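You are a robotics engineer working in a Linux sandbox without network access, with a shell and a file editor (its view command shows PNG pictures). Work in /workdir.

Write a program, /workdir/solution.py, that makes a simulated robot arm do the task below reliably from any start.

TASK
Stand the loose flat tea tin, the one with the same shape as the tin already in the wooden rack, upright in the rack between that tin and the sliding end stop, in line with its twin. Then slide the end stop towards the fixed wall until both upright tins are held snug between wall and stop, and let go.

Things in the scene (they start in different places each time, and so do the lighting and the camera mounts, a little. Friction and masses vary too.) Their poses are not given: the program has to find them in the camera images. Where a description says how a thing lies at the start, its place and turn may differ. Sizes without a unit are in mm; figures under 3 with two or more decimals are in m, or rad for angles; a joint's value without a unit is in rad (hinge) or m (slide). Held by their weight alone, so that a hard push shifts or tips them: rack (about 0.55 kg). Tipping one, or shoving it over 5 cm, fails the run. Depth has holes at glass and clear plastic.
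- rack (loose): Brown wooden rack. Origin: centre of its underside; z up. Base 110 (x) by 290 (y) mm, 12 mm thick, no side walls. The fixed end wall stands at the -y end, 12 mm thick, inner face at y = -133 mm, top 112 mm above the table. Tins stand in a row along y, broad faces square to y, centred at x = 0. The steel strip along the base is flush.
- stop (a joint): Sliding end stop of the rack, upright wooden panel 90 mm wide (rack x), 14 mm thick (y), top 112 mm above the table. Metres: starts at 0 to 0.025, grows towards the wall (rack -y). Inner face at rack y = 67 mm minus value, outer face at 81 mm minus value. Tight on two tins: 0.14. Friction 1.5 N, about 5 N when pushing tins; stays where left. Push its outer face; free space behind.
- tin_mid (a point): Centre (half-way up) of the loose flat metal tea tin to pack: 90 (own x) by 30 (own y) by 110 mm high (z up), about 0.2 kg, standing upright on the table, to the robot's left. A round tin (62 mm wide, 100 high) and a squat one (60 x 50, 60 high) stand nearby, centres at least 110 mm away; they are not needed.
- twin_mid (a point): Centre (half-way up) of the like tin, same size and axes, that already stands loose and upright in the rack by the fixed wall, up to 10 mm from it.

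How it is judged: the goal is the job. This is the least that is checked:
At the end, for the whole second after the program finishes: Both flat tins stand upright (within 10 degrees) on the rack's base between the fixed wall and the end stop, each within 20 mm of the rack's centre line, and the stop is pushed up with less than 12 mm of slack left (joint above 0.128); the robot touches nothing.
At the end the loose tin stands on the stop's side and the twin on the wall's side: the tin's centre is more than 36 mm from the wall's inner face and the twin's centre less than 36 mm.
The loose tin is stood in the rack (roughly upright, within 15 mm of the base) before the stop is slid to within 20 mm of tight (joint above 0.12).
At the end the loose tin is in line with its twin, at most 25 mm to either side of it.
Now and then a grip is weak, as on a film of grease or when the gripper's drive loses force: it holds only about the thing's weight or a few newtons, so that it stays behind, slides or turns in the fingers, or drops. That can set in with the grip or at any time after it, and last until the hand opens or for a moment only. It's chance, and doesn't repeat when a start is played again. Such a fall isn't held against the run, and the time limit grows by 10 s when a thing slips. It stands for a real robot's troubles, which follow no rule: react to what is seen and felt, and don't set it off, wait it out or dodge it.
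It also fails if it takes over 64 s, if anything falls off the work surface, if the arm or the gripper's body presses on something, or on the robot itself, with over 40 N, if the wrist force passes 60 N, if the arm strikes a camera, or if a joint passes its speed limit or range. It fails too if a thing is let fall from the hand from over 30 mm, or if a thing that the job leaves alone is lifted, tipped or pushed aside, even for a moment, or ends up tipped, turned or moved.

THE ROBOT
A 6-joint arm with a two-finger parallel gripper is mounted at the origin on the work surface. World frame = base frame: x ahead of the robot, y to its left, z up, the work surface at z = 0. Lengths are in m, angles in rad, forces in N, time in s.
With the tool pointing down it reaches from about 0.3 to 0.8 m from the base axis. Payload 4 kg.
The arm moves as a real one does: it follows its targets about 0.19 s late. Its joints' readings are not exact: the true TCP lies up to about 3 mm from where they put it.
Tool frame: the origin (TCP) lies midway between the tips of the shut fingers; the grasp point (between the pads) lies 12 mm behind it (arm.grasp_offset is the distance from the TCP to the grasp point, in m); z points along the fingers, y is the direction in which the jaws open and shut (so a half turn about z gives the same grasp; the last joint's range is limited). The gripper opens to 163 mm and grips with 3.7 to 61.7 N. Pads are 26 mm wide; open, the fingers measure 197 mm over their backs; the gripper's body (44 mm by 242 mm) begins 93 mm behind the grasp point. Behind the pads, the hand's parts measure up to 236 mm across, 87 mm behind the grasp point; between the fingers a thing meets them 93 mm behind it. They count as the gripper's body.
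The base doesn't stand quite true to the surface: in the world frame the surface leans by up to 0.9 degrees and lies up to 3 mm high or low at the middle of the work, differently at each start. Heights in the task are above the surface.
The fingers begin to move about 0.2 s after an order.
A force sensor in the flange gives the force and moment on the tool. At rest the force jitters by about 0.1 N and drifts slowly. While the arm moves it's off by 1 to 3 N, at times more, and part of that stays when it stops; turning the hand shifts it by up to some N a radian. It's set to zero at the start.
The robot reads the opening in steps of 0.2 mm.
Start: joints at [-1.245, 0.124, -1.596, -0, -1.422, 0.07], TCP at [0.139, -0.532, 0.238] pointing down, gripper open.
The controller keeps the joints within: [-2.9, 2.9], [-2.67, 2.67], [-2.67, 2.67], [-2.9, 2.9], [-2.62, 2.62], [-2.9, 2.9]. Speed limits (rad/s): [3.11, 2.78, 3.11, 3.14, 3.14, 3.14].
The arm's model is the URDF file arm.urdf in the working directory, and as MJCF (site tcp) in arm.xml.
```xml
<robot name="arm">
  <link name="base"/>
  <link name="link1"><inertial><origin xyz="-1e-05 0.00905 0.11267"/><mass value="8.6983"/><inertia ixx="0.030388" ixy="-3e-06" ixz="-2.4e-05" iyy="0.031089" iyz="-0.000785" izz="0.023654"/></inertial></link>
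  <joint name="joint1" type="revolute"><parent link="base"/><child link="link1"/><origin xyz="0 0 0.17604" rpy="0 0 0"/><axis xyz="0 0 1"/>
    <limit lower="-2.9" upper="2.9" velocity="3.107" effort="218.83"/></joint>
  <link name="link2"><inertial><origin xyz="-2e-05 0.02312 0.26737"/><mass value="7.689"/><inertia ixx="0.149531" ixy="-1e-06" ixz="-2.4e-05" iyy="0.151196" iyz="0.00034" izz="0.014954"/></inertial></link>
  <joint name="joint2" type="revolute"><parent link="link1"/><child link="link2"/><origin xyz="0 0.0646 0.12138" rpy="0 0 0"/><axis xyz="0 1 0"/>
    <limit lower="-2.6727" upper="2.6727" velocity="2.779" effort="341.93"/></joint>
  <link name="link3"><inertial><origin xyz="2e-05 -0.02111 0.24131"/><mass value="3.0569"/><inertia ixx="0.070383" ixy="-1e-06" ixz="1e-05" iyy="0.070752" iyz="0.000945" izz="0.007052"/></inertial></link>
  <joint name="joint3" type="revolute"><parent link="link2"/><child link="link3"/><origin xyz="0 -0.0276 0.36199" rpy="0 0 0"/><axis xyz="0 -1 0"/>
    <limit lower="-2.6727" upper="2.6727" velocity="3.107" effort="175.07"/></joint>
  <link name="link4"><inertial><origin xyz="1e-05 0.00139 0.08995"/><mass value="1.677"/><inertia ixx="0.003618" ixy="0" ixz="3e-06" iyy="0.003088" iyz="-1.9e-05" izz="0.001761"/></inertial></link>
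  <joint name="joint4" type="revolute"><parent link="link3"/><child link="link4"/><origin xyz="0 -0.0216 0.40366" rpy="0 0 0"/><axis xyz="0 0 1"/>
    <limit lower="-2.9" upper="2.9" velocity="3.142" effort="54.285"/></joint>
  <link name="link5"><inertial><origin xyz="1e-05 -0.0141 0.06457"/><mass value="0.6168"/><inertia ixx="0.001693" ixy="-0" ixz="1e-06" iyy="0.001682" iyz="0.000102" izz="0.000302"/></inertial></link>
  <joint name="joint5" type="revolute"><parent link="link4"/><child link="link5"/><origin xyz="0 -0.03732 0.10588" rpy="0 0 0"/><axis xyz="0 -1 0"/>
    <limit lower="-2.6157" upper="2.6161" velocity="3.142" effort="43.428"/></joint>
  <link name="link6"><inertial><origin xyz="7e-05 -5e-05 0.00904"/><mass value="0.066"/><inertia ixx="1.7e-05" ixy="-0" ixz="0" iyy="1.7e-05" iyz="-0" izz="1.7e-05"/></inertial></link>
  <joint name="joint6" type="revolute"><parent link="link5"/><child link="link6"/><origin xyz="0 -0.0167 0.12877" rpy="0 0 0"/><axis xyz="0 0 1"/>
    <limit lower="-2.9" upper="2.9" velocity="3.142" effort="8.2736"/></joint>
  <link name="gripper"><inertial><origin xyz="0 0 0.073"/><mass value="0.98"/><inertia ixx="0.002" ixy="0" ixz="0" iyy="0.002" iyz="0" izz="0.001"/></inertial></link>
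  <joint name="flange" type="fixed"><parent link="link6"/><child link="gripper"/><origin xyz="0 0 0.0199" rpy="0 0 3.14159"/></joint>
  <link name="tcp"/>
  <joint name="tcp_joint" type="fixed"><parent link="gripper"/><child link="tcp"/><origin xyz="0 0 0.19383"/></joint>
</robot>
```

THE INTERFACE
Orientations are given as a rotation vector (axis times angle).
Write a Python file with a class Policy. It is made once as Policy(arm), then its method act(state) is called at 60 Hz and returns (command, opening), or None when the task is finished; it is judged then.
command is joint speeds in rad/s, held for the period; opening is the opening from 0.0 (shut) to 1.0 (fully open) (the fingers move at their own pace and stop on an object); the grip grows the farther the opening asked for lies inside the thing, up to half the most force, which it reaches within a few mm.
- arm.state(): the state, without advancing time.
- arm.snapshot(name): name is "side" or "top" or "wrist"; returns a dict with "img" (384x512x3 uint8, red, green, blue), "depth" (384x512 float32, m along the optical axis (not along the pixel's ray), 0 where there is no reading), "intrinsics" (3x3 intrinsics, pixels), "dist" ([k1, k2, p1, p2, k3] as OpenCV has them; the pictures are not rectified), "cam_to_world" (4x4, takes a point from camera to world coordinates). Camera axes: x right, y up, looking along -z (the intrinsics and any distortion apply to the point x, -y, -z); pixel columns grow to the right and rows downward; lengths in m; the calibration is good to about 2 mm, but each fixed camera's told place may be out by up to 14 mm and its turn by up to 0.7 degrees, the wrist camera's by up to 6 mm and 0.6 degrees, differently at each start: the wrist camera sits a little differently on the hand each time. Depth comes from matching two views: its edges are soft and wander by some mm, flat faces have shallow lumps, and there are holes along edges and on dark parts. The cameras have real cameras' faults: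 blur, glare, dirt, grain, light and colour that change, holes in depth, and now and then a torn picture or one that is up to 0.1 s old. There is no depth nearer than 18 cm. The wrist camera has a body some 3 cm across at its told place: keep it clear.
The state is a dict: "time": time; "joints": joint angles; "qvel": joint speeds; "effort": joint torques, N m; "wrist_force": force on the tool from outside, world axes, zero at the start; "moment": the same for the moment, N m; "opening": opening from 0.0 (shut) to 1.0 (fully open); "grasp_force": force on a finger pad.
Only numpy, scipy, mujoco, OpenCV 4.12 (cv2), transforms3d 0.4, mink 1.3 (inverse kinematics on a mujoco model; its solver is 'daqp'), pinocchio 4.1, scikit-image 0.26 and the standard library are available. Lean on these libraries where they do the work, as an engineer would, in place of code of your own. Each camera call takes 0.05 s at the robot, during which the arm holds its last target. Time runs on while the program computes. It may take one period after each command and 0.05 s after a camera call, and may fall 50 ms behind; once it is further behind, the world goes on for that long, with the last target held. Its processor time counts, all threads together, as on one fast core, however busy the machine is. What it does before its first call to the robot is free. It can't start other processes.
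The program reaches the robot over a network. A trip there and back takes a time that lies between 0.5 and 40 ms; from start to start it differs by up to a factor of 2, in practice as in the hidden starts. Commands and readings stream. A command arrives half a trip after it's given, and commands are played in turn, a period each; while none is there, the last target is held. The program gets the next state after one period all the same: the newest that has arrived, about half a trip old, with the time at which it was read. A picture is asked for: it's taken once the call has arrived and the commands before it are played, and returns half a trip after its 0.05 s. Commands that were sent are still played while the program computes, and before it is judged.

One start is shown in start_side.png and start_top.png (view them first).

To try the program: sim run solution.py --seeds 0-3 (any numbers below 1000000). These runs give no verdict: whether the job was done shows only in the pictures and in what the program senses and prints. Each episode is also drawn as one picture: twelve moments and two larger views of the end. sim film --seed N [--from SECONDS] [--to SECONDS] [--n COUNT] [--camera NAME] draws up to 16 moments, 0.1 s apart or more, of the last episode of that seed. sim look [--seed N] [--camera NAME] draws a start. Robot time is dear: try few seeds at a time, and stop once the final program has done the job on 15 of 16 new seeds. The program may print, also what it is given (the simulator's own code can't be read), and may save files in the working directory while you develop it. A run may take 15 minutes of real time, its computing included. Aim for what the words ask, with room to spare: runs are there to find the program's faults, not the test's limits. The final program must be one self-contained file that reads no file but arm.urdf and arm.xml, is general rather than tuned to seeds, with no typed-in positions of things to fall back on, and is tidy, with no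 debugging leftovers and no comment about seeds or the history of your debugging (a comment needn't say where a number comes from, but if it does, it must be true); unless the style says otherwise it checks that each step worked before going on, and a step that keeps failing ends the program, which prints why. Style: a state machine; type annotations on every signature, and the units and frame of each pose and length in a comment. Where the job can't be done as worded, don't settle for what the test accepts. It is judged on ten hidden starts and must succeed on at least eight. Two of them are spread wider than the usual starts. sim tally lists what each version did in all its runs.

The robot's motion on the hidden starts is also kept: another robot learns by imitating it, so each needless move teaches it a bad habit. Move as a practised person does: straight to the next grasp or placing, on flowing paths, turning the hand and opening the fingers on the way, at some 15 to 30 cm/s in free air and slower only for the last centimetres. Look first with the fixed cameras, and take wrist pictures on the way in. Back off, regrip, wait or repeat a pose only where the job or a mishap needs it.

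View /workdir/start_side.png

View /workdir/start_top.png

```bash
cd /workdir; ls -la; cat arm.xml; sim --help; sim run --help; sim look --help; sim film --help; nproc; which python python3
```

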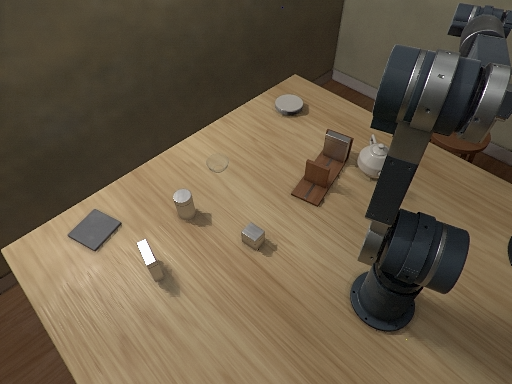

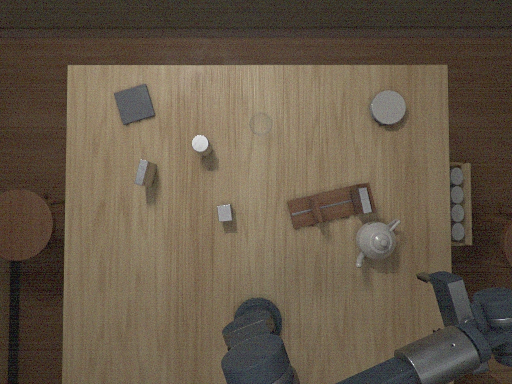

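```text
total 664
drwxr-xr-x  3 agent agent   4096 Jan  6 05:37 .
drwxr-xr-x 23 root  root    4096 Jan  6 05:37 ..
-rw-r--r--  1 agent agent   3061 Jan  1  1970 arm.urdf
-rw-r--r--  1 agent agent   2092 Jan  1  1970 arm.xml
drwxr-xr-x  2 agent agent   4096 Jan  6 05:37 pics
-rw-r--r--  1 agent agent 275236 Jan  1  1970 start_side.png
-rw-r--r--  1 agent agent 378334 Jan  1  1970 start_top.png
<mujoco model="arm">
  <compiler angle="radian" eulerseq="XYZ"/>
  <worldbody>
    <body name="link1" pos="0 0 0.17604" euler="0 0 0">
      <joint name="joint1" axis="0 0 1" range="-2.9 2.9" armature="6.97"/>
      <inertial pos="-1e-05 0.00905 0.11267" mass="8.6983" fullinertia="0.030388 0.031089 0.023654 -3e-06 -2.4e-05 -0.000785"/>
      <body name="link2" pos="0 0.0646 0.12138" euler="0 0 0">
        <joint name="joint2" axis="0 1 0" range="-2.6727 2.6727" armature="19"/>
        <inertial pos="-2e-05 0.02312 0.26737" mass="7.689" fullinertia="0.149531 0.151196 0.014954 -1e-06 -2.4e-05 0.00034"/>
        <body name="link3" pos="0 -0.0276 0.36199" euler="0 0 0">
          <joint name="joint3" axis="0 -1 0" range="-2.6727 2.6727" armature="6.48"/>
          <inertial pos="2e-05 -0.02111 0.24131" mass="3.0569" fullinertia="0.070383 0.070752 0.007052 -1e-06 1e-05 0.000945"/>
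          <body name="link4" pos="0 -0.0216 0.40366" euler="0 0 0">
            <joint name="joint4" axis="0 0 1" range="-2.9 2.9" armature="0.36"/>
            <inertial pos="1e-05 0.00139 0.08995" mass="1.677" fullinertia="0.003618 0.003088 0.001761 0 3e-06 -1.9e-05"/>
            <body name="link5" pos="0 -0.03732 0.10588" euler="0 0 0">
              <joint name="joint5" axis="0 -1 0" range="-2.6157 2.6161" armature="0.337"/>
              <inertial pos="1e-05 -0.0141 0.06457" mass="0.6168" fullinertia="0.001693 0.001682 0.000302 -0 1e-06 0.000102"/>
              <body name="link6" pos="0 -0.0167 0.12877" euler="0 0 0">
                <joint name="joint6" axis="0 0 1" range="-2.9 2.9" armature="0.021"/>
                <inertial pos="7e-05 -5e-05 0.00904" mass="0.066" fullinertia="1.7e-05 1.7e-05 1.7e-05 -0 0 -0"/>
                <body name="gripper" pos="0 0 0.0199" euler="0 0 3.14159">
                  <inertial pos="0 0 0.073" mass="0.98" diaginertia="0.002 0.002 0.001"/>
                  <site name="tcp" pos="0 0 0.19383"/>
                </body>
              </body>
            </body>
          </body>
        </body>
      </body>
    </body>
  </worldbody>
</mujoco>usage: sim [-h] {run,look,film,tally} ...

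positional arguments:
  {run,look,film,tally}

options:
  -h, --help            show this help message and exit
usage: sim run [-h] [--seeds SEEDS] [--film] program

positional arguments:
  program

options:
  -h, --help     show this help message and exit
  --seeds SEEDS
  --film
usage: sim look [-h] [--seed SEED] [--camera CAMERA]

options:
  -h, --help       show this help message and exit
  --seed SEED
  --camera CAMERA
usage: sim film [-h] [--seed SEED] [--from START] [--to STOP] [--n N]
                [--camera CAMERA]

options:
  -h, --help       show this help message and exit
  --seed SEED
  --from START
  --to STOP
  --n N
  --camera CAMERA
4
/bin/python
/bin/python3
```

```bash
cd /workdir; for s in 1 2 3 4 5 6; do sim look --seed $s --camera top; done; sim look --seed 1 --camera wrist; sim look --seed 1; ls pics; python -c "import matplotlib; print(matplotlib.__version__)"; python --version; sim tally
```

```text
picture: /workdir/pics/look_1.png
picture: /workdir/pics/look_2.png
picture: /workdir/pics/look_3.png
picture: /workdir/pics/look_4.png
picture: /workdir/pics/look_5.png
picture: /workdir/pics/look_6.png
picture: /workdir/pics/look_7.png
picture: /workdir/pics/look_8.png
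look_1.png
look_2.png
look_3.png
look_4.png
look_5.png
look_6.png
look_7.png
look_8.png
Python 3.13.15
no runs yet
Traceback (most recent call last):
  File "<string>", line 1, in <module>
    import matplotlib; print(matplotlib.__version__)
    ^^^^^^^^^^^^^^^^^
ModuleNotFoundError: No module named 'matplotlib'
```

```bash
cd /workdir; python -c "
import cv2,numpy as np
ims=[cv2.imread(f'pics/look_{i}.png') for i in range(1,9)]
print([i.shape for i in ims])
ims=[cv2.resize(i,(512,384)) for i in ims]
ims.append(ims[0]*0)
cv2.imwrite('m.png',np.vstack([np.hstack(ims[i*3:i*3+3]) for i in range(3)]))"
```

View /workdir/m.png

```text
[(384, 512, 3), (384, 512, 3), (384, 512, 3), (384, 512, 3), (384, 512, 3), (384, 512, 3), (384, 512, 3), (384, 512, 3)]
```

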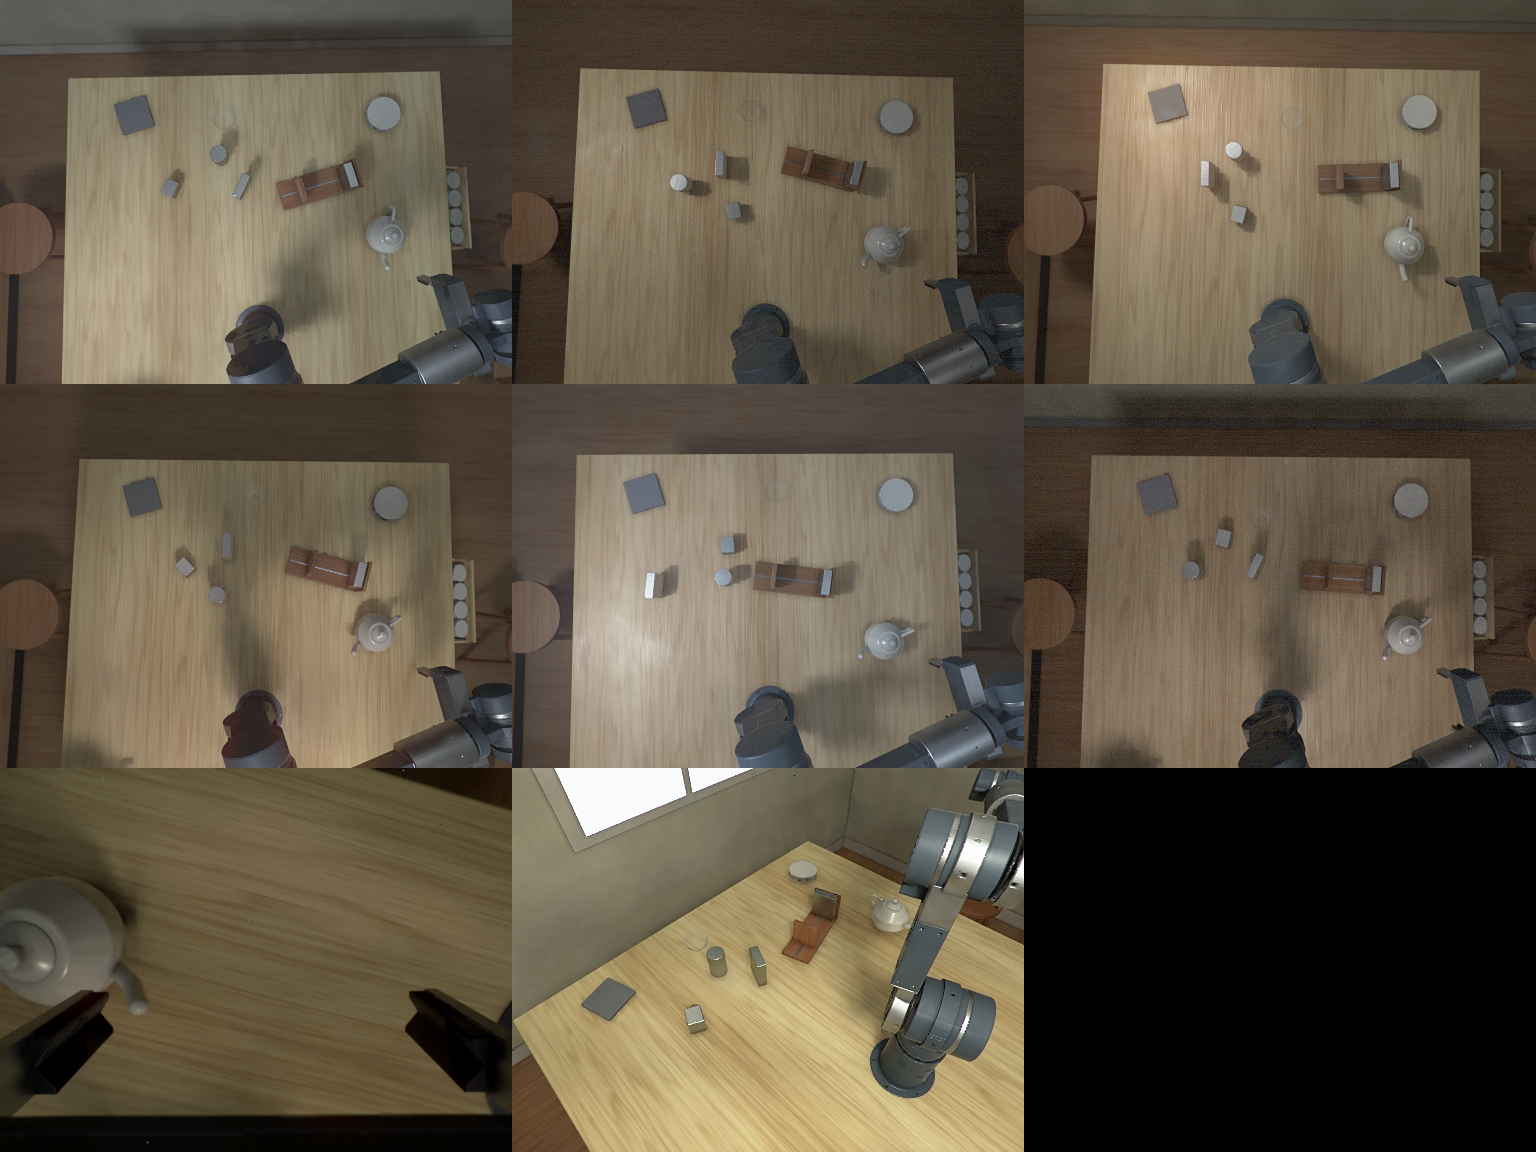

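```bash
cd /workdir; mkdir -p data; cat > cap.py <<'E'
import pickle, time, numpy as np, glob
class Policy:
    def __init__(s, arm):
        s.arm=arm
        d={'state':arm.state(),'off':arm.grasp_offset}
        for n in ('top','side','wrist'):
            d[n]=arm.snapshot(n)
        d['top2']=arm.snapshot('top'); d['side2']=arm.snapshot('side')
        fn='data/cap_%d.pkl'%(time.time_ns())
        pickle.dump(d,open(fn,'wb'))
        print(fn,d['state'], [k for k in d['top']], [a for a in dir(arm) if a[0]!='_'])
    def act(s,st): return None
E
sim run cap.py --seeds 0-7; ls data
```

```text
seed 0: ran (1.57 s)
  peaks (forces smoothed over 0.04 s; joint_speed as a share of its limit): {'wrist_N': 0.02, 'joint_speed': 0.0}
  printed:
    data/cap_1799213904130846495.pkl {'time': 0.0, 'joints': array([-1.24470978e+00,  1.24337399e-01, -1.59702497e+00,  5.25356259e-05,
           -1.42180180e+00,  7.02688448e-02]), 'qvel': array([ 0.00172583, -0.00095361, -0.00360631, -0.00129037, -0.00224066,
           -0.00015618]), 'effort': array([-1.08536601e-01, -2.84193057e+01,  2.35432970e+01, -8.59009310e-01,
            1.09704641e-02,  8.45504486e-03]), 'wrist_force': array([0., 0., 0.]), 'moment': array([-4.47078343e-05, -6.29053512e-04,  3.80521011e-04]), 'grasp_force': 0.0, 'opening': 0.9998530492285085} ['img', 'depth', 'intrinsics', 'dist', 'cam_to_world'] ['Unreachable', 'grasp_offset', 'snapshot', 'state']
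seed 1: ran (1.57 s)
  peaks (forces smoothed over 0.04 s; joint_speed as a share of its limit): {'wrist_N': 0.03, 'joint_speed': 0.0}
  printed:
    data/cap_1799213903898571139.pkl {'time': 0.0, 'joints': array([-1.24470303e+00,  1.24347425e-01, -1.59601153e+00,  3.57859109e-05,
           -1.42179656e+00,  7.03071552e-02]), 'qvel': array([-0.00055369,  0.00073553, -0.00215807,  0.00018191,  0.00355614,
            0.00268381]), 'effort': array([ 3.50820418e-01, -3.71493741e+01,  3.02802939e+01, -8.19006261e-01,
            2.65835620e-02,  1.96565106e-02]), 'wrist_force': array([0., 0., 0.]), 'moment': array([0.00729109, 0.00486044, 0.00274736]), 'grasp_force': 0.0, 'opening': 0.9998530492285085} ['img', 'depth', 'intrinsics', 'dist', 'cam_to_world'] ['Unreachable', 'grasp_offset', 'snapshot', 'state']
seed 2: ran (1.57 s)
  peaks (forces smoothed over 0.04 s; joint_speed as a share of its limit): {'wrist_N': 0.03, 'joint_speed': 0.0}
  printed:
    data/cap_1799213903905032793.pkl {'time': 0.0, 'joints': array([-1.24467388e+00,  1.24344591e-01, -1.59703641e+00,  5.16147026e-05,
           -1.42181360e+00,  7.03188409e-02]), 'qvel': array([-0.00098507, -0.00134234,  0.00197584,  0.00115636,  0.00221241,
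           -0.00249513]), 'effort': array([-2.15016199e-01, -3.68867331e+01,  2.35489331e+01, -8.68026165e-01,
            1.54432466e-02, -1.51981864e-02]), 'wrist_force': array([0., 0., 0.]), 'moment': array([-0.00011193,  0.00105924,  0.00079876]), 'grasp_force': 0.0, 'opening': 0.9998530492285085} ['img', 'depth', 'intrinsics', 'dist', 'cam_to_world'] ['Unreachable', 'grasp_offset', 'snapshot', 'state']
seed 3: ran (1.56 s)
  peaks (forces smoothed over 0.04 s; joint_speed as a share of its limit): {'wrist_N': 0.03, 'joint_speed': 0.0}
  printed:
    data/cap_1799213903877718024.pkl {'time': 0.0, 'joints': array([-1.24468494e+00,  1.24346527e-01, -1.59704907e+00,  5.12622290e-05,
           -1.42177572e+00,  7.02996191e-02]), 'qvel': array([-0.00158301,  0.0015779 ,  0.00092571,  0.00159241, -0.00226574,
           -0.00198164]), 'effort': array([-4.31138164e-01, -3.73563984e+01,  2.34864838e+01, -8.67300966e-01,
            2.49330743e-03, -3.05592170e-03]), 'wrist_force': array([0., 0., 0.]), 'moment': array([-0.00573987,  0.00089902,  0.00437565]), 'grasp_force': 0.0, 'opening': 0.9998530492285085} ['img', 'depth', 'intrinsics', 'dist', 'cam_to_world'] ['Unreachable', 'grasp_offset', 'snapshot', 'state']
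seed 4: ran (1.57 s)
  peaks (forces smoothed over 0.04 s; joint_speed as a share of its limit): {'wrist_N': 0.03, 'joint_speed': 0.0}
  printed:
    data/cap_1799213906139917632.pkl {'time': 0.0, 'joints': array([-1.24469861e+00,  1.24349043e-01, -1.59703860e+00,  5.93428937e-05,
           -1.42179266e+00,  7.02985517e-02]), 'qvel': array([-0.00038649,  0.0008798 , -0.00078974, -0.00137461, -0.00126482,
            0.00062425]), 'effort': array([ 2.82846797e-01, -3.73027450e+01,  2.34933434e+01, -8.20832173e-01,
           -2.36146991e-02, -1.15605949e-02]), 'wrist_force': array([0., 0., 0.]), 'moment': array([ 0.00101821, -0.00190439,  0.0089116 ]), 'grasp_force': 0.0, 'opening': 0.9998530492285085} ['img', 'depth', 'intrinsics', 'dist', 'cam_to_world'] ['Unreachable', 'grasp_offset', 'snapshot', 'state']
seed 5: ran (1.57 s)
  peaks (forces smoothed over 0.04 s; joint_speed as a share of its limit): {'wrist_N': 0.04, 'joint_speed': 0.0}
  printed:
    data/cap_1799213906149728289.pkl {'time': 0.0, 'joints': array([-1.24468760e+00,  1.24327600e-01, -1.59704455e+00,  2.75767401e-05,
           -1.42179270e+00,  7.02804355e-02]), 'qvel': array([ 8.27565724e-04,  3.44911163e-03, -1.32258325e-03, -2.66865279e-03,
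            8.19700246e-04,  1.82655630e-05]), 'effort': array([-1.84493830e-01, -3.67862463e+01,  2.35409330e+01, -8.45419792e-01,
            1.02227525e-03,  9.81695777e-03]), 'wrist_force': array([0., 0., 0.]), 'moment': array([-0.00857644, -0.00301643, -0.00073169]), 'grasp_force': 0.0, 'opening': 0.9998530492285085} ['img', 'depth', 'intrinsics', 'dist', 'cam_to_world'] ['Unreachable', 'grasp_offset', 'snapshot', 'state']
seed 6: ran (1.57 s)
  peaks (forces smoothed over 0.04 s; joint_speed as a share of its limit): {'wrist_N': 0.04, 'joint_speed': 0.0}
  printed:
    data/cap_1799213906106234058.pkl {'time': 0.0, 'joints': array([-1.24471682e+00,  1.24328707e-01, -1.59704381e+00,  4.14631472e-05,
           -1.42181755e+00,  7.03163992e-02]), 'qvel': array([-1.62943559e-03,  2.94212593e-03,  1.15600062e-04, -1.55323674e-03,
           -7.53158997e-05,  9.00053967e-04]), 'effort': array([ 2.36176912e-01, -3.70504552e+01,  2.35285310e+01, -8.01565536e-01,
            2.78588446e-02,  9.37624498e-03]), 'wrist_force': array([0., 0., 0.]), 'moment': array([ 0.00106079, -0.00573949,  0.00395759]), 'grasp_force': 0.0, 'opening': 0.9998530492285085} ['img', 'depth', 'intrinsics', 'dist', 'cam_to_world'] ['Unreachable', 'grasp_offset', 'snapshot', 'state']
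seed 7: ran (1.57 s)
  peaks (forces smoothed over 0.04 s; joint_speed as a share of its limit): {'wrist_N': 0.02, 'joint_speed': 0.0}
  printed:
    data/cap_1799213906897067313.pkl {'time': 0.0, 'joints': array([-1.24470197e+00,  1.24351059e-01, -1.59704749e+00,  2.30508376e-05,
           -1.42179476e+00,  7.02851211e-02]), 'qvel': array([-0.0013073 ,  0.00024532, -0.00060551,  0.00034138,  0.00372853,
           -0.00203431]), 'effort': array([-3.51741807e-01, -2.84124175e+01,  2.35306099e+01, -8.31649888e-01,
            1.71179698e-03, -2.93282768e-02]), 'wrist_force': array([0., 0., 0.]), 'moment': array([ 0.00676356, -0.00235749, -0.00624482]), 'grasp_force': 0.0, 'opening': 0.9998530492285085} ['img', 'depth', 'intrinsics', 'dist', 'cam_to_world'] ['Unreachable', 'grasp_offset', 'snapshot', 'state']
8 run
cap_1799213903877718024.pkl
cap_1799213903898571139.pkl
cap_1799213903905032793.pkl
cap_1799213904130846495.pkl
cap_1799213906106234058.pkl
cap_1799213906139917632.pkl
cap_1799213906149728289.pkl
cap_1799213906897067313.pkl
```

```bash
cd /workdir/data; mv cap_1799213904130846495.pkl c0.pkl; mv cap_1799213903898571139.pkl c1.pkl; mv cap_1799213903905032793.pkl c2.pkl; mv cap_1799213903877718024.pkl c3.pkl; mv cap_1799213906139917632.pkl c4.pkl; mv cap_1799213906149728289.pkl c5.pkl; mv cap_1799213906106234058.pkl c6.pkl; mv cap_1799213906897067313.pkl c7.pkl; cd ..
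cat > viz.py <<'E'
import pickle,numpy as np,cv2,mujoco
np.set_printoptions(precision=4,suppress=True)
def cloud(s):
    h,w=s['depth'].shape
    u,v=np.meshgrid(np.arange(w),np.arange(h))
    n=cv2.undistortPoints(np.stack([u,v],-1).reshape(-1,1,2).astype(np.float32),np.array(s['intrinsics']),np.array(s['dist'])).reshape(h,w,2)
    d=s['depth']
    p=np.stack([n[...,0]*d,-n[...,1]*d,-d],-1)
    T=np.array(s['cam_to_world'])
    return p@T[:3,:3].T+T[:3,3]
def hm(s):
    P=cloud(s); z=np.clip((P[...,2]+0.02)/0.16,0,1)
    im=cv2.applyColorMap((z*255).astype(np.uint8),cv2.COLORMAP_TURBO); im[s['depth']==0]=0
    return im
if __name__=='__main__':
    m=mujoco.MjModel.from_xml_path('arm.xml'); D=mujoco.MjData(m)
    rows=[]
    for i in range(8):
        d=pickle.load(open(f'data/c{i}.pkl','rb'))
        D.qpos[:]=d['state']['joints']; mujoco.mj_kinematics(m,D)
        T=np.eye(4);T[:3,:3]=D.site_xmat[0].reshape(3,3);T[:3,3]=D.site_xpos[0]
        if i<2:
            print(T,d['off'])
            for n in ('top','side','wrist'): print(n,d[n]['intrinsics'],d[n]['dist'],d[n]['cam_to_world'],sep='\n')
            print(np.linalg.inv(T)@d['wrist']['cam_to_world'])
        if i<4:
            rows.append(np.hstack([cv2.resize(hm(d['top'])[90:270,100:420],(640,360),interpolation=0),cv2.resize(hm(d['side'])[110:290,100:420],(640,360),interpolation=0),cv2.resize(hm(d['wrist']),(480,360))]))
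    cv2.imwrite('m.png',np.vstack(rows))
E
python viz.py
```

View /workdir/m.png

```text
[[ 0.253  -0.9675 -0.0005  0.139 ]
 [-0.9675 -0.253   0.0015 -0.5316]
 [-0.0016  0.0001 -1.      0.2377]
 [ 0.      0.      0.      1.    ]] 0.0115
top
[[329.744   0.    255.5  ]
 [  0.    329.744 191.5  ]
 [  0.      0.      1.   ]]
[-0.  0.  0.  0.  0.]
[[-0.013   0.9981 -0.0596  0.452 ]
 [-0.9999 -0.0134 -0.0062 -0.0086]
 [-0.007   0.0595  0.9982  1.2715]
 [ 0.      0.      0.      1.    ]]
side
[[345.6907   0.     259.2227]
 [  0.     345.2533 191.7293]
 [  0.       0.       1.    ]]
[-0.0562  0.0644  0.0006  0.0008 -0.0208]
[[-0.69    0.558  -0.461  -0.022 ]
 [-0.7238 -0.5255  0.4472  0.5246]
 [ 0.0073  0.6422  0.7665  0.955 ]
 [ 0.      0.      0.      1.    ]]
wrist
[[336.704   0.    255.5  ]
 [  0.    336.8   191.5  ]
 [  0.      0.      1.   ]]
[-0.0574  0.055   0.      0.      0.    ]
[[-0.9674  0.2458  0.0605  0.1619]
 [-0.2532 -0.9395 -0.2306 -0.5956]
 [ 0.0002 -0.2384  0.9712  0.4098]
 [ 0.      0.      0.      1.    ]]
[[ 0.0001  0.9715  0.2369  0.0674]
 [ 1.     -0.0001 -0.0002 -0.006 ]
 [-0.0001  0.2369 -0.9715 -0.1723]
 [ 0.      0.      0.      1.    ]]
[[ 0.253  -0.9675 -0.0001  0.1392]
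 [-0.9675 -0.253   0.0005 -0.532 ]
 [-0.0006  0.     -1.      0.2382]
 [ 0.      0.      0.      1.    ]] 0.0115
top
[[329.744   0.    255.5  ]
 [  0.    329.744 191.5  ]
 [  0.      0.      1.   ]]
[-0.  0.  0.  0.  0.]
[[-0.02    0.9981 -0.0576  0.4402]
 [-0.9998 -0.0203 -0.0053  0.0167]
 [-0.0065  0.0575  0.9983  1.2845]
 [ 0.      0.      0.      1.    ]]
side
[[345.6907   0.     259.2227]
 [  0.     345.2533 191.7293]
 [  0.       0.       1.    ]]
[-0.0562  0.0644  0.0006  0.0008 -0.0208]
[[-0.7169  0.5356 -0.4464 -0.0105]
 [-0.6972 -0.552   0.4574  0.5468]
 [-0.0014  0.6391  0.7691  0.9692]
 [ 0.      0.      0.      1.    ]]
wrist
[[336.704   0.    255.5  ]
 [  0.    336.8   191.5  ]
 [  0.      0.      1.   ]]
[-0.0574  0.055   0.      0.      0.    ]
[[-0.9674  0.2459  0.0602  0.162 ]
 [-0.2532 -0.9398 -0.2296 -0.5958]
 [ 0.0001 -0.2374  0.9714  0.4104]
 [ 0.      0.      0.      1.    ]]
[[ 0.0002  0.9715  0.2368  0.0674]
 [ 1.     -0.0001 -0.0001 -0.006 ]
 [-0.0001  0.2368 -0.9715 -0.1723]
 [ 0.      0.      0.      1.    ]]
```

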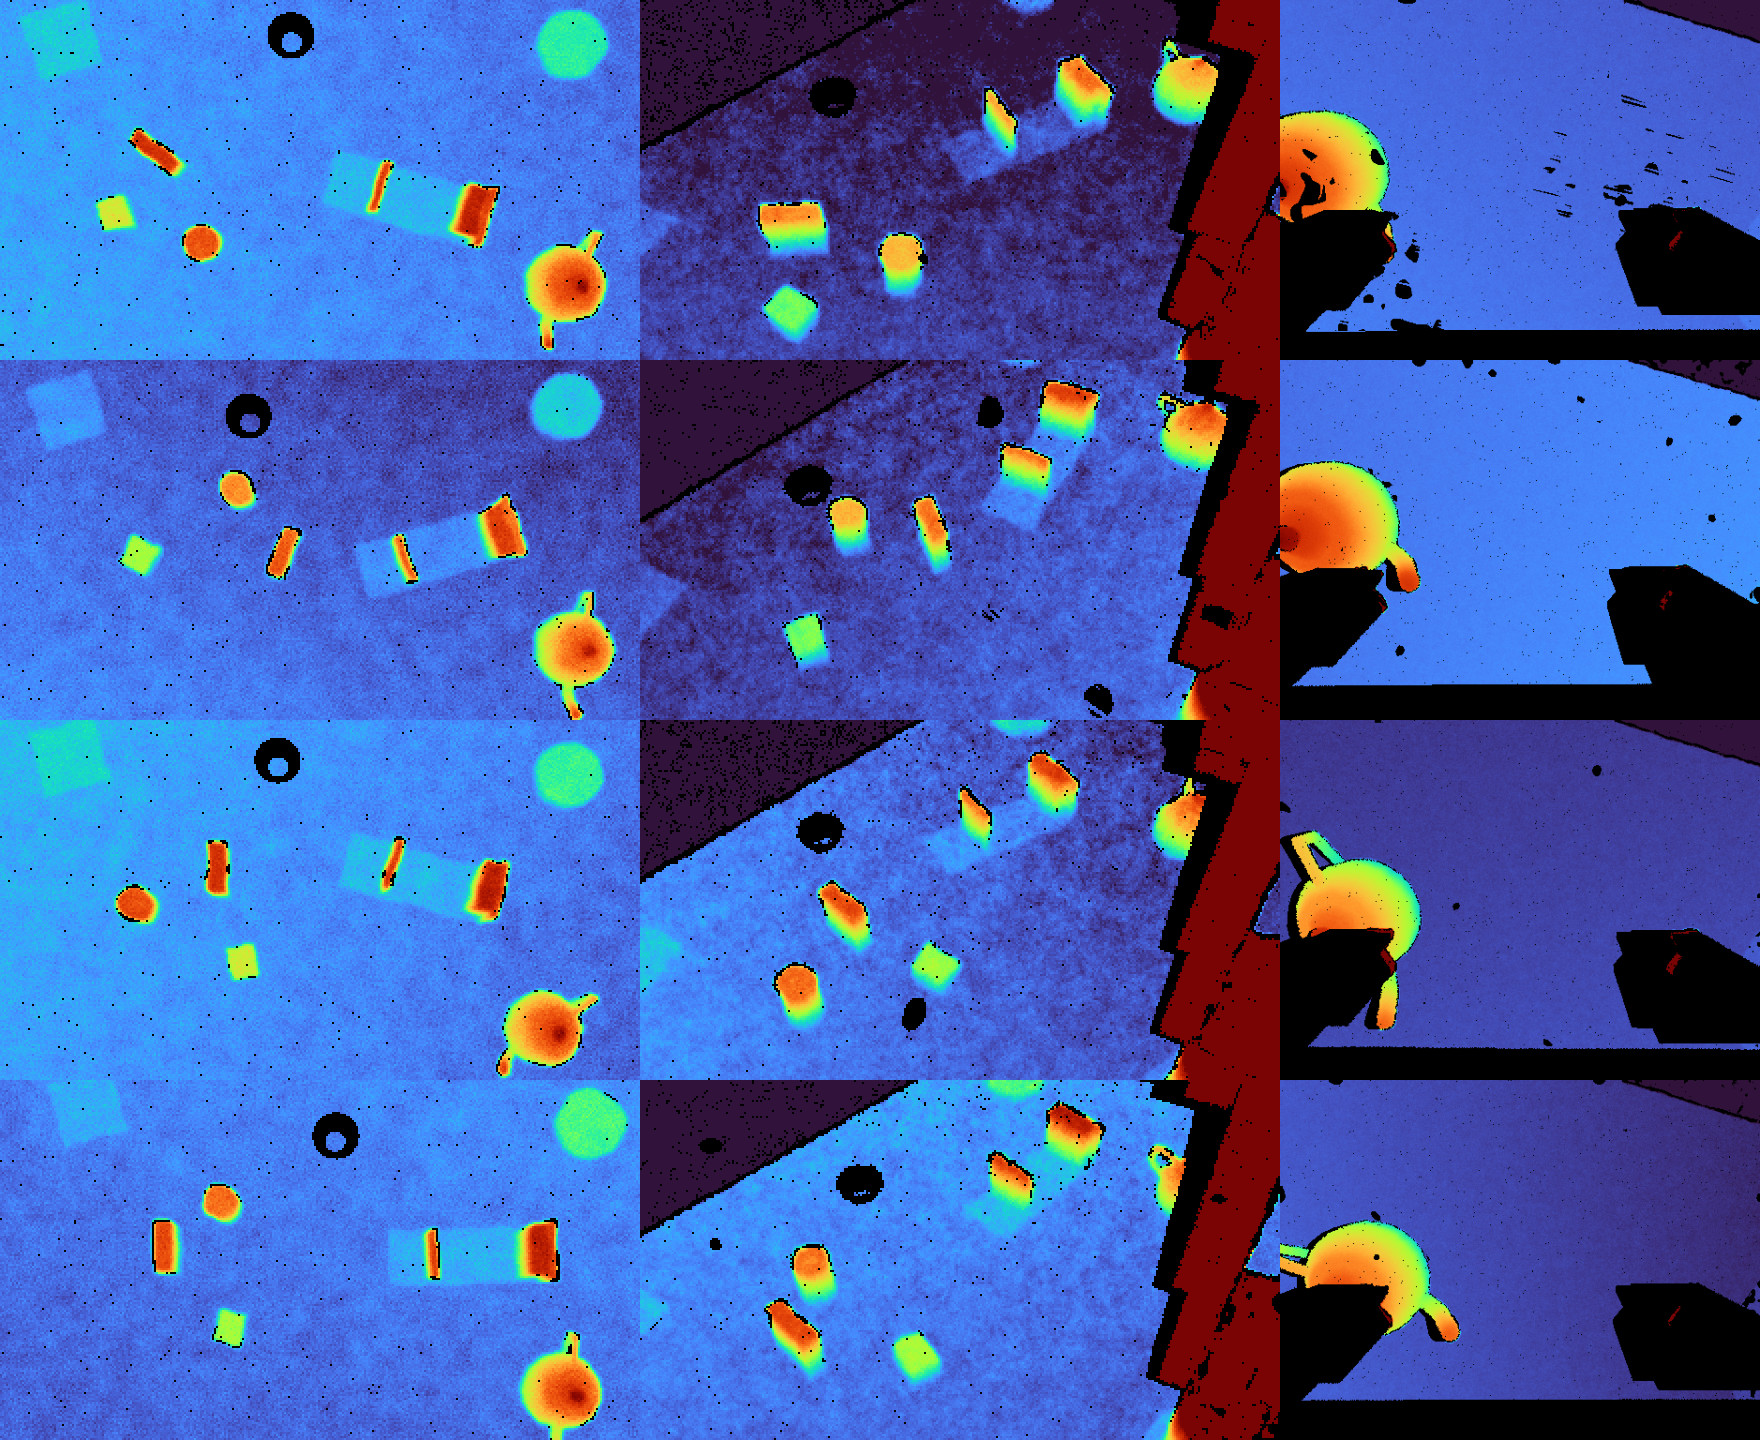

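```bash
cd /workdir; cat > per.py <<'E'
import numpy as np, cv2, time
from scipy.optimize import least_squares
from scipy.spatial.transform import Rotation
def cloud(s,step=1):
    d=s['depth'][::step,::step]
    v,u=np.mgrid[0:384:step,0:512:step].astype(np.float32)
    n=cv2.undistortPoints(np.stack([u,v],-1).reshape(-1,1,2),s['intrinsics'],np.asarray(s['dist'])).reshape(*d.shape,2)
    T=s['cam_to_world']
    P=np.stack([n[...,0]*d,-n[...,1]*d,-d],-1)@T[:3,:3].T+T[:3,3]
    P=P[d>0]
    P=P[(P[:,2]>-0.06)&(P[:,2]<0.25)&(np.hypot(P[:,0],P[:,1])>0.15)&(np.hypot(P[:,0],P[:,1])<0.9)]
    S=P[::13]; S=S[S[:,2]<0.05]; A=np.c_[S[:,:2],np.ones(len(S))]
    c=np.array([0,0,np.median(S[:,2])])
    for tol in (0.02,0.01,0.006,0.004):
        k=abs(S[:,2]-A@c)<tol; c=np.linalg.lstsq(A[k],S[k,2],rcond=None)[0]
    h=P[:,2]-P[:,:2]@c[:2]-c[2]
    return np.c_[P[:,:2]+h[:,None]*c[:2],h],c
def blobs(P,lo,cell=0.005):
    Q=P[P[:,2]>lo]
    ij=((Q[:,:2]+1)/cell).astype(int)
    g=np.zeros((int(2/cell),)*2,np.uint8); g[ij[:,0],ij[:,1]]=1
    n,l=cv2.connectedComponents(cv2.dilate(g,np.ones((2,2),np.uint8)))
    L=l[ij[:,0],ij[:,1]]
    for k in range(1,n):
        B=Q[L==k]
        if len(B)<15: continue
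        c=B[:,:2].mean(0); w,V=np.linalg.eigh(np.cov(B[:,:2].T))
        e=np.percentile((B[:,:2]-c)@V,[2,98],axis=0)
        yield c+V@e.mean(0),np.degrees(np.arctan(V[1,1]/V[0,1])),(e[1]-e[0])[::-1],np.percentile(B[:,2],75),len(B)
if __name__=='__main__':
    import pickle
    np.set_printoptions(precision=3,suppress=True)
    for i in range(8):
        d=pickle.load(open(f'data/c{i}.pkl','rb'))
        for n in ('top','side'):
            t=time.time();P,c=cloud(d[n]);B=list(blobs(P,0.08));print(i,n,c,time.time()-t)
            for b in B: 
                if b[3]<0.15: print('   ',b[0],round(b[1],1),b[2],round(b[3],3),b[4])
E
python per.py; python -c "
import cv2,numpy as np
a=cv2.imread('start_side.png');b=cv2.imread('start_top.png');c=cv2.imread('pics/look_8.png')
f=lambda x:cv2.resize(x,None,fx=4,fy=4,interpolation=cv2.INTER_CUBIC)
cv2.imwrite('m.png',np.vstack([f(a[110:300,120:400]),f(c[90:280,130:410])]))"
```

View /workdir/m.png

```text
0 top [-0.003  0.01   0.01 ] 0.043825626373291016
    [ 0.28  -0.412] -16.0 [0.03  0.016] 0.103 34
    [ 0.383 -0.462] -27.9 [0.132 0.099] 0.106 872
    [0.455 0.196] 85.9 [0.054 0.051] 0.1 221
    [ 0.502 -0.291] -16.8 [0.096 0.051] 0.12 396
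    [ 0.552 -0.122] -18.4 [0.087 0.014] 0.109 96
    [0.619 0.279] 50.9 [0.091 0.026] 0.11 199
0 side [-0.011  0.014 -0.009] 0.028837919235229492
    [ 0.363 -0.447] -11.3 [0.096 0.087] 0.108 488
    [0.437 0.198] -39.1 [0.06  0.053] 0.099 303
    [ 0.488 -0.288] -9.5 [0.101 0.055] 0.12 365
    [ 0.547 -0.127] -21.3 [0.108 0.025] 0.106 135
    [0.604 0.28 ] 52.6 [0.088 0.036] 0.11 363
1 top [-0.016  0.009  0.007] 0.028818368911743164
    [ 0.235 -0.439] 10.0 [0.029 0.018] 0.108 37
    [ 0.351 -0.457] -17.9 [0.121 0.1  ] 0.108 828
    [ 0.515 -0.146] 19.1 [0.078 0.017] 0.108 101
    [0.53  0.076] -22.8 [0.083 0.028] 0.11 191
    [ 0.564 -0.325] 13.9 [0.095 0.056] 0.121 411
    [0.646 0.159] 29.0 [0.055 0.046] 0.1 190
1 side [-0.018 -0.003  0.002] 0.027622222900390625
    [ 0.356 -0.473] -17.2 [0.121 0.089] 0.107 475
    [ 0.521 -0.177] 15.3 [0.081 0.035] 0.106 183
    [0.538 0.049] -28.2 [0.096 0.032] 0.11 234
    [ 0.563 -0.35 ] 26.5 [0.092 0.058] 0.12 335
    [0.658 0.134] -15.6 [0.063 0.05 ] 0.099 213
2 top [0.006 0.013 0.005] 0.026185035705566406
    [ 0.273 -0.347] -15.5 [0.027 0.021] 0.108 36
    [ 0.349 -0.442] -52.3 [0.129 0.105] 0.107 835
    [0.557 0.321] 59.8 [0.057 0.047] 0.1 218
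    [ 0.596 -0.323] -13.3 [0.094 0.046] 0.122 351
    [0.625 0.177] 1.2 [0.085 0.03 ] 0.109 210
    [ 0.639 -0.144] -19.2 [0.087 0.014] 0.109 96
2 side [ 0.011  0.016 -0.008] 0.024989604949951172
    [ 0.36  -0.402] -52.6 [0.097 0.057] 0.112 323
    [0.559 0.336] -17.3 [0.066 0.049] 0.101 309
    [ 0.601 -0.31 ] -7.3 [0.101 0.057] 0.119 316
    [0.634 0.187] -1.6 [0.097 0.036] 0.109 268
    [ 0.645 -0.135] -12.8 [0.085 0.022] 0.104 116
3 top [ 0.012 -0.004 -0.003] 0.026668548583984375
    [ 0.205 -0.432] 23.1 [0.033 0.017] 0.106 39
    [ 0.324 -0.449] -13.7 [0.122 0.101] 0.109 857
    [ 0.568 -0.398] 1.2 [0.093 0.053] 0.121 398
    [ 0.56  -0.202] 4.2 [0.081 0.016] 0.109 103
    [0.559 0.29 ] 3.3 [0.086 0.034] 0.11 239
    [0.644 0.187] 66.1 [0.055 0.052] 0.101 215
3 side [ 0.018 -0.007 -0.005] 0.028289318084716797
    [ 0.357 -0.426] -50.4 [0.12  0.038] 0.095 132
    [ 0.563 -0.379] 9.2 [0.093 0.051] 0.119 292
    [ 0.558 -0.195] -0.0 [0.084 0.03 ] 0.106 169
    [0.558 0.298] 1.0 [0.088 0.032] 0.111 323
    [0.647 0.2  ] -27.7 [0.06 0.05] 0.098 220
4 top [-0.013 -0.002  0.001] 0.027588605880737305
    [ 0.249 -0.335] -41.0 [0.027 0.016] 0.106 37
    [ 0.319 -0.424] -43.2 [0.121 0.104] 0.109 856
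    [0.447 0.161] 44.1 [0.054 0.052] 0.099 211
    [ 0.517 -0.362] -14.2 [0.093 0.057] 0.121 416
    [ 0.565 -0.188] -17.4 [0.084 0.014] 0.107 96
    [0.63 0.13] 0.9 [0.088 0.03 ] 0.109 188
4 side [-0.015  0.003 -0.003] 0.02696990966796875
    [ 0.261 -0.341] -43.1 [0.029 0.013] 0.109 32
    [ 0.334 -0.419] -36.5 [0.119 0.085] 0.107 492
    [0.448 0.158] -57.7 [0.061 0.054] 0.101 301
    [ 0.532 -0.359] -1.0 [0.1   0.053] 0.118 306
    [ 0.576 -0.193] -12.6 [0.083 0.024] 0.106 137
    [0.639 0.127] -1.5 [0.101 0.036] 0.11 258
5 top [-0.001  0.013 -0.007] 0.029922962188720703
    [ 0.263 -0.433] -71.6 [0.126 0.11 ] 0.108 881
    [ 0.215 -0.327] -59.4 [0.024 0.019] 0.107 35
    [ 0.477 -0.21 ] -6.4 [0.094 0.047] 0.12 372
    [0.482 0.421] -9.1 [0.082 0.032] 0.109 228
    [ 0.507 -0.017] -9.2 [0.084 0.012] 0.109 81
    [0.505 0.164] -70.7 [0.055 0.051] 0.101 212
5 side [ 0.002  0.019 -0.004] 0.026367664337158203
    [ 0.477 -0.21 ] -2.1 [0.093 0.06 ] 0.119 371
    [0.475 0.423] -4.8 [0.092 0.029] 0.112 355
    [ 0.508 -0.023] -8.5 [0.091 0.026] 0.108 164
    [0.503 0.166] -52.2 [0.063 0.049] 0.099 260
6 top [-0.009 -0.006  0.01 ] 0.026248455047607422
    [ 0.247 -0.386] -44.4 [0.028 0.014] 0.105 35
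    [ 0.321 -0.477] -50.9 [0.133 0.105] 0.109 861
    [ 0.51  -0.356] -2.3 [0.089 0.052] 0.121 417
    [ 0.523 -0.187] -2.2 [0.085 0.015] 0.108 99
    [0.532 0.314] 74.7 [0.054 0.051] 0.101 217
    [0.553 0.082] -22.7 [0.081 0.027] 0.109 180
6 side [-0.002  0.001  0.013] 0.025603532791137695
    [ 0.338 -0.446] -62.4 [0.12  0.054] 0.109 322
    [ 0.513 -0.344] -1.8 [0.09  0.059] 0.119 332
    [ 0.528 -0.178] -10.3 [0.092 0.028] 0.108 151
    [0.541 0.327] -7.6 [0.059 0.053] 0.099 326
    [0.562 0.098] -26.0 [0.096 0.032] 0.109 244
7 top [ 0.015  0.011 -0.012] 0.027204513549804688
    [ 0.239 -0.376] -31.3 [0.028 0.017] 0.104 36
    [ 0.32 -0.46] -42.5 [0.138 0.105] 0.108 952
    [0.538 0.063] -40.3 [0.083 0.025] 0.111 179
    [ 0.634 -0.254] -6.1 [0.097 0.045] 0.122 348
    [0.619 0.159] 26.3 [0.052 0.05 ] 0.1 193
    [ 0.667 -0.065] -9.2 [0.09  0.013] 0.108 82
7 side [ 0.006  0.013 -0.006] 0.02637004852294922
    [ 0.356 -0.418] -62.9 [0.072 0.017] 0.094 54
    [0.548 0.072] -36.6 [0.109 0.024] 0.107 181
    [ 0.643 -0.242] -4.4 [0.107 0.05 ] 0.12 303
    [0.625 0.172] -22.8 [0.068 0.049] 0.1 218
    [ 0.673 -0.055] -10.6 [0.093 0.018] 0.11 125
```

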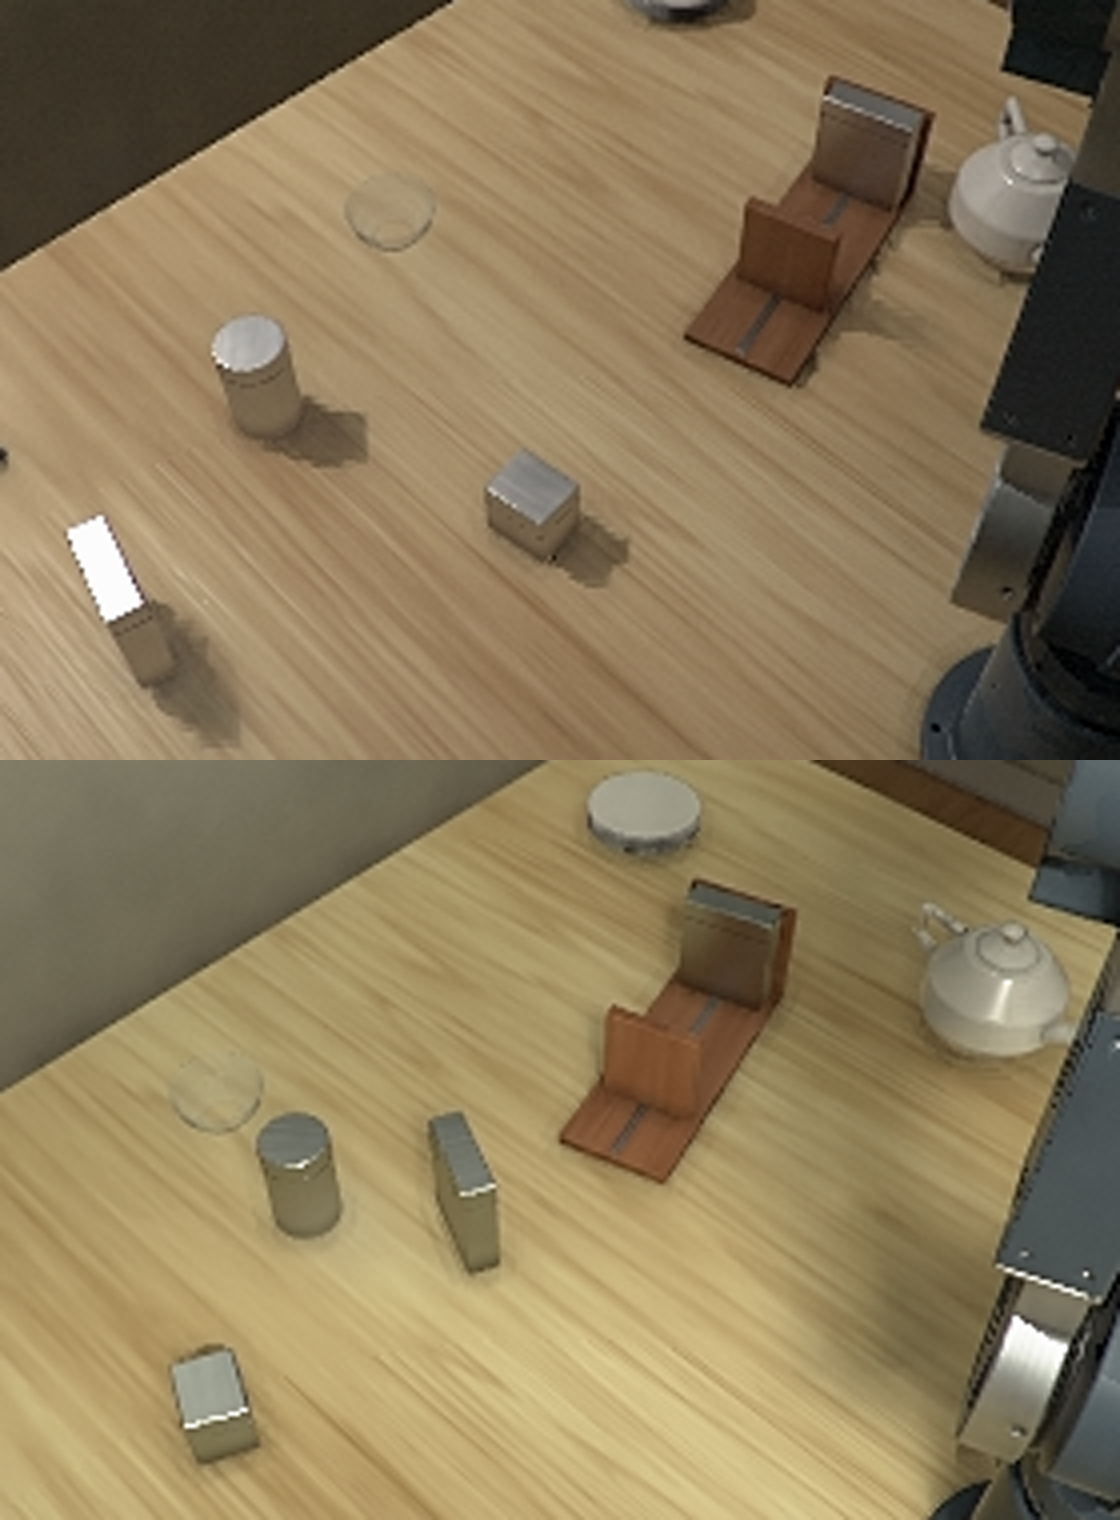

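```bash
cd /workdir; (cat per.py | sed '/^if __name__/,$d'; cat <<'E'
import mujoco,pickle
class Policy:
    def __init__(s,arm):
        s.arm=arm; s.m=mujoco.MjModel.from_xml_path('arm.xml'); s.d=mujoco.MjData(s.m)
        s.q=arm.state()['joints'].copy(); s.op=1.0; s.log=[]; s.pics=[]; s.g=s.run(); s.tag=''
        s.p,s.R=s.fk(s.q)
    def fk(s,q):
        s.d.qpos[:]=q; mujoco.mj_kinematics(s.m,s.d); mujoco.mj_comPos(s.m,s.d)
        return s.d.site_xpos[0].copy(),s.d.site_xmat[0].reshape(3,3).copy()
    def ik(s,p,R):
        q=s.q.copy(); J=np.zeros((6,6))
        for _ in range(2):
            a,B=s.fk(q); mujoco.mj_jacSite(s.m,s.d,J[:3],J[3:],0)
            q+=np.linalg.solve(J,np.r_[p-a,Rotation.from_matrix(R@B.T).as_rotvec()])
        return q
    def snap(s,*names):
        for n in names:
            x=s.arm.snapshot(n); s.pics.append((s.tag,n,s.st,x))
        return x
    def move(s,p,yaw=None,T=1,lin=False,until=None,snapat=()):
        p0,R0=s.p,s.R
        R=R0 if yaw is None else Rotation.from_euler('z',yaw).as_matrix()@np.diag([1,-1,-1.])
        w=Rotation.from_matrix(R@R0.T).as_rotvec(); n=int(T*60)
        for i in range(1,n+1):
            u=i/n
            if not lin: u=(1-np.cos(np.pi*u))/2
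            s.p=p0+(np.array(p)-p0)*u; s.R=Rotation.from_rotvec(w*u).as_matrix()@R0
            if i in snapat: s.snap('wrist')
            yield
            if until and until(): return
    def wait(s,T):
        for _ in range(int(T*60)): yield
    def run(s):
        P,c=cloud(s.snap('side','top')); B=list(blobs(P,0.08))
        tin=[b for b in B if b[2][0]>.07 and .022<b[2][1]<.04 and b[3]<.115][0]
        stop=[b for b in B if b[2][0]>.07 and b[2][1]<.02][0]
        twin=[b for b in B if b[2][0]>.07 and .04<b[2][1]<.065 and .115<b[3]<.13][0]
        ey=stop[0]-twin[0]; ey/=np.linalg.norm(ey); ry=np.arctan2(-ey[0],ey[1]); ty=np.radians(tin[1])
        s.tag='fly'; yield from s.move([*tin[0],.2],ty,4,snapat=(90,110,130,150,200,220))
        yield from s.wait(.5); s.tag='above'
        P,c=cloud(s.snap('side','top','wrist'),2); t2=min(blobs(P,.104),key=lambda b:np.linalg.norm(b[0]-tin[0]))
        print(tin,t2,c); off=t2[0]-tin[0]; z0=c@[*t2[0],1]
        s.op=.42; s.tag='down'; yield from s.move([*t2[0],z0+.06],np.radians(t2[1]),1.3)
        yield from s.wait(.3); s.snap('wrist','side'); s.tag='grip'; s.op=0.1; yield from s.wait(1); s.snap('wrist')
        s.tag='lift'; yield from s.move([*t2[0],z0+.21],None,1)
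        s.snap('wrist','side')
        g=twin[0]+off+ey*.085
        s.tag='carry'; yield from s.move([*g,z0+.21],ry,2)
        yield from s.wait(.3)
        P,c=cloud(s.snap('side','top','wrist'),2); z1=c@[*g,1]; print(z0,z1)
        s.tag='lower'; yield from s.move([*g,z1+.072+.01],None,1.2); yield from s.wait(.3)
        f0=s.st['wrist_force'][2]
        s.tag='touch'; yield from s.move([*g,z1+.072-.01],None,2,True,lambda:s.st['wrist_force'][2]-f0>3)
        yield from s.wait(.5); s.snap('wrist'); s.tag='open'; s.op=.33; yield from s.wait(.7); s.snap('wrist')
        s.tag='up'; yield from s.move([*g,z1+.15],None,.8); yield from s.wait(.3); s.snap('wrist')
        s.op=0; b=stop[0]+off+ey*.055
        s.tag='over'; yield from s.move([*b,z1+.15],None,1); s.snap('wrist','side')
        yield from s.move([*b,z1+.07],None,.8); yield from s.wait(.3); s.snap('wrist','side')
        e=twin[0]+off+ey*.075
        s.tag='push'; yield from s.move([*e,z1+.07],None,4,True,lambda:s.st['wrist_force'][:2]@ey>15)
        yield from s.wait(.5); s.snap('wrist','side','top')
        s.tag='back'; yield from s.move(s.p+[*(ey*.02),0],None,.4);yield from s.move(s.p+[0,0,.1],None,.8);yield from s.wait(.3);s.snap('wrist','side','top')
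        s.ey=ey
    def act(s,st):
        s.st=st
        try: next(s.g)
        except StopIteration:
            pickle.dump((s.log,s.pics,s.ey),open('data/ex.pkl','wb')); return None
        q=s.ik(s.p,s.R); v=(q-s.q)*60; s.q=q
        s.log.append((s.tag,st,s.p.copy(),s.fk(st['joints'])[0],s.op))
        return v,s.op
E
) > ex.py; sim run ex.py --seeds 3
```

```text
seed 3: ran (26.52 s, 0.06 s of it while the program computed)
  peaks (forces smoothed over 0.04 s; joint_speed as a share of its limit): {'wrist_N': 5.81, 'joint_speed': 0.3}
  printed:
    (array([0.5589669 , 0.29021247]), np.float64(0.7590470753781265), array([0.08657893, 0.03482549]), np.float64(0.11120113500277418), 242) (array([0.55855749, 0.29793671]), np.float64(0.07225661013641907), array([0.08399356, 0.02678014]), np.float64(0.11032055963561128), 925) [ 0.0113052   0.00711879 -0.00792923]
    0.000506323899175801 -0.0019932011988923466
seed 3 drawn, picture: /workdir/pics/film_9_3.png
1 run
```

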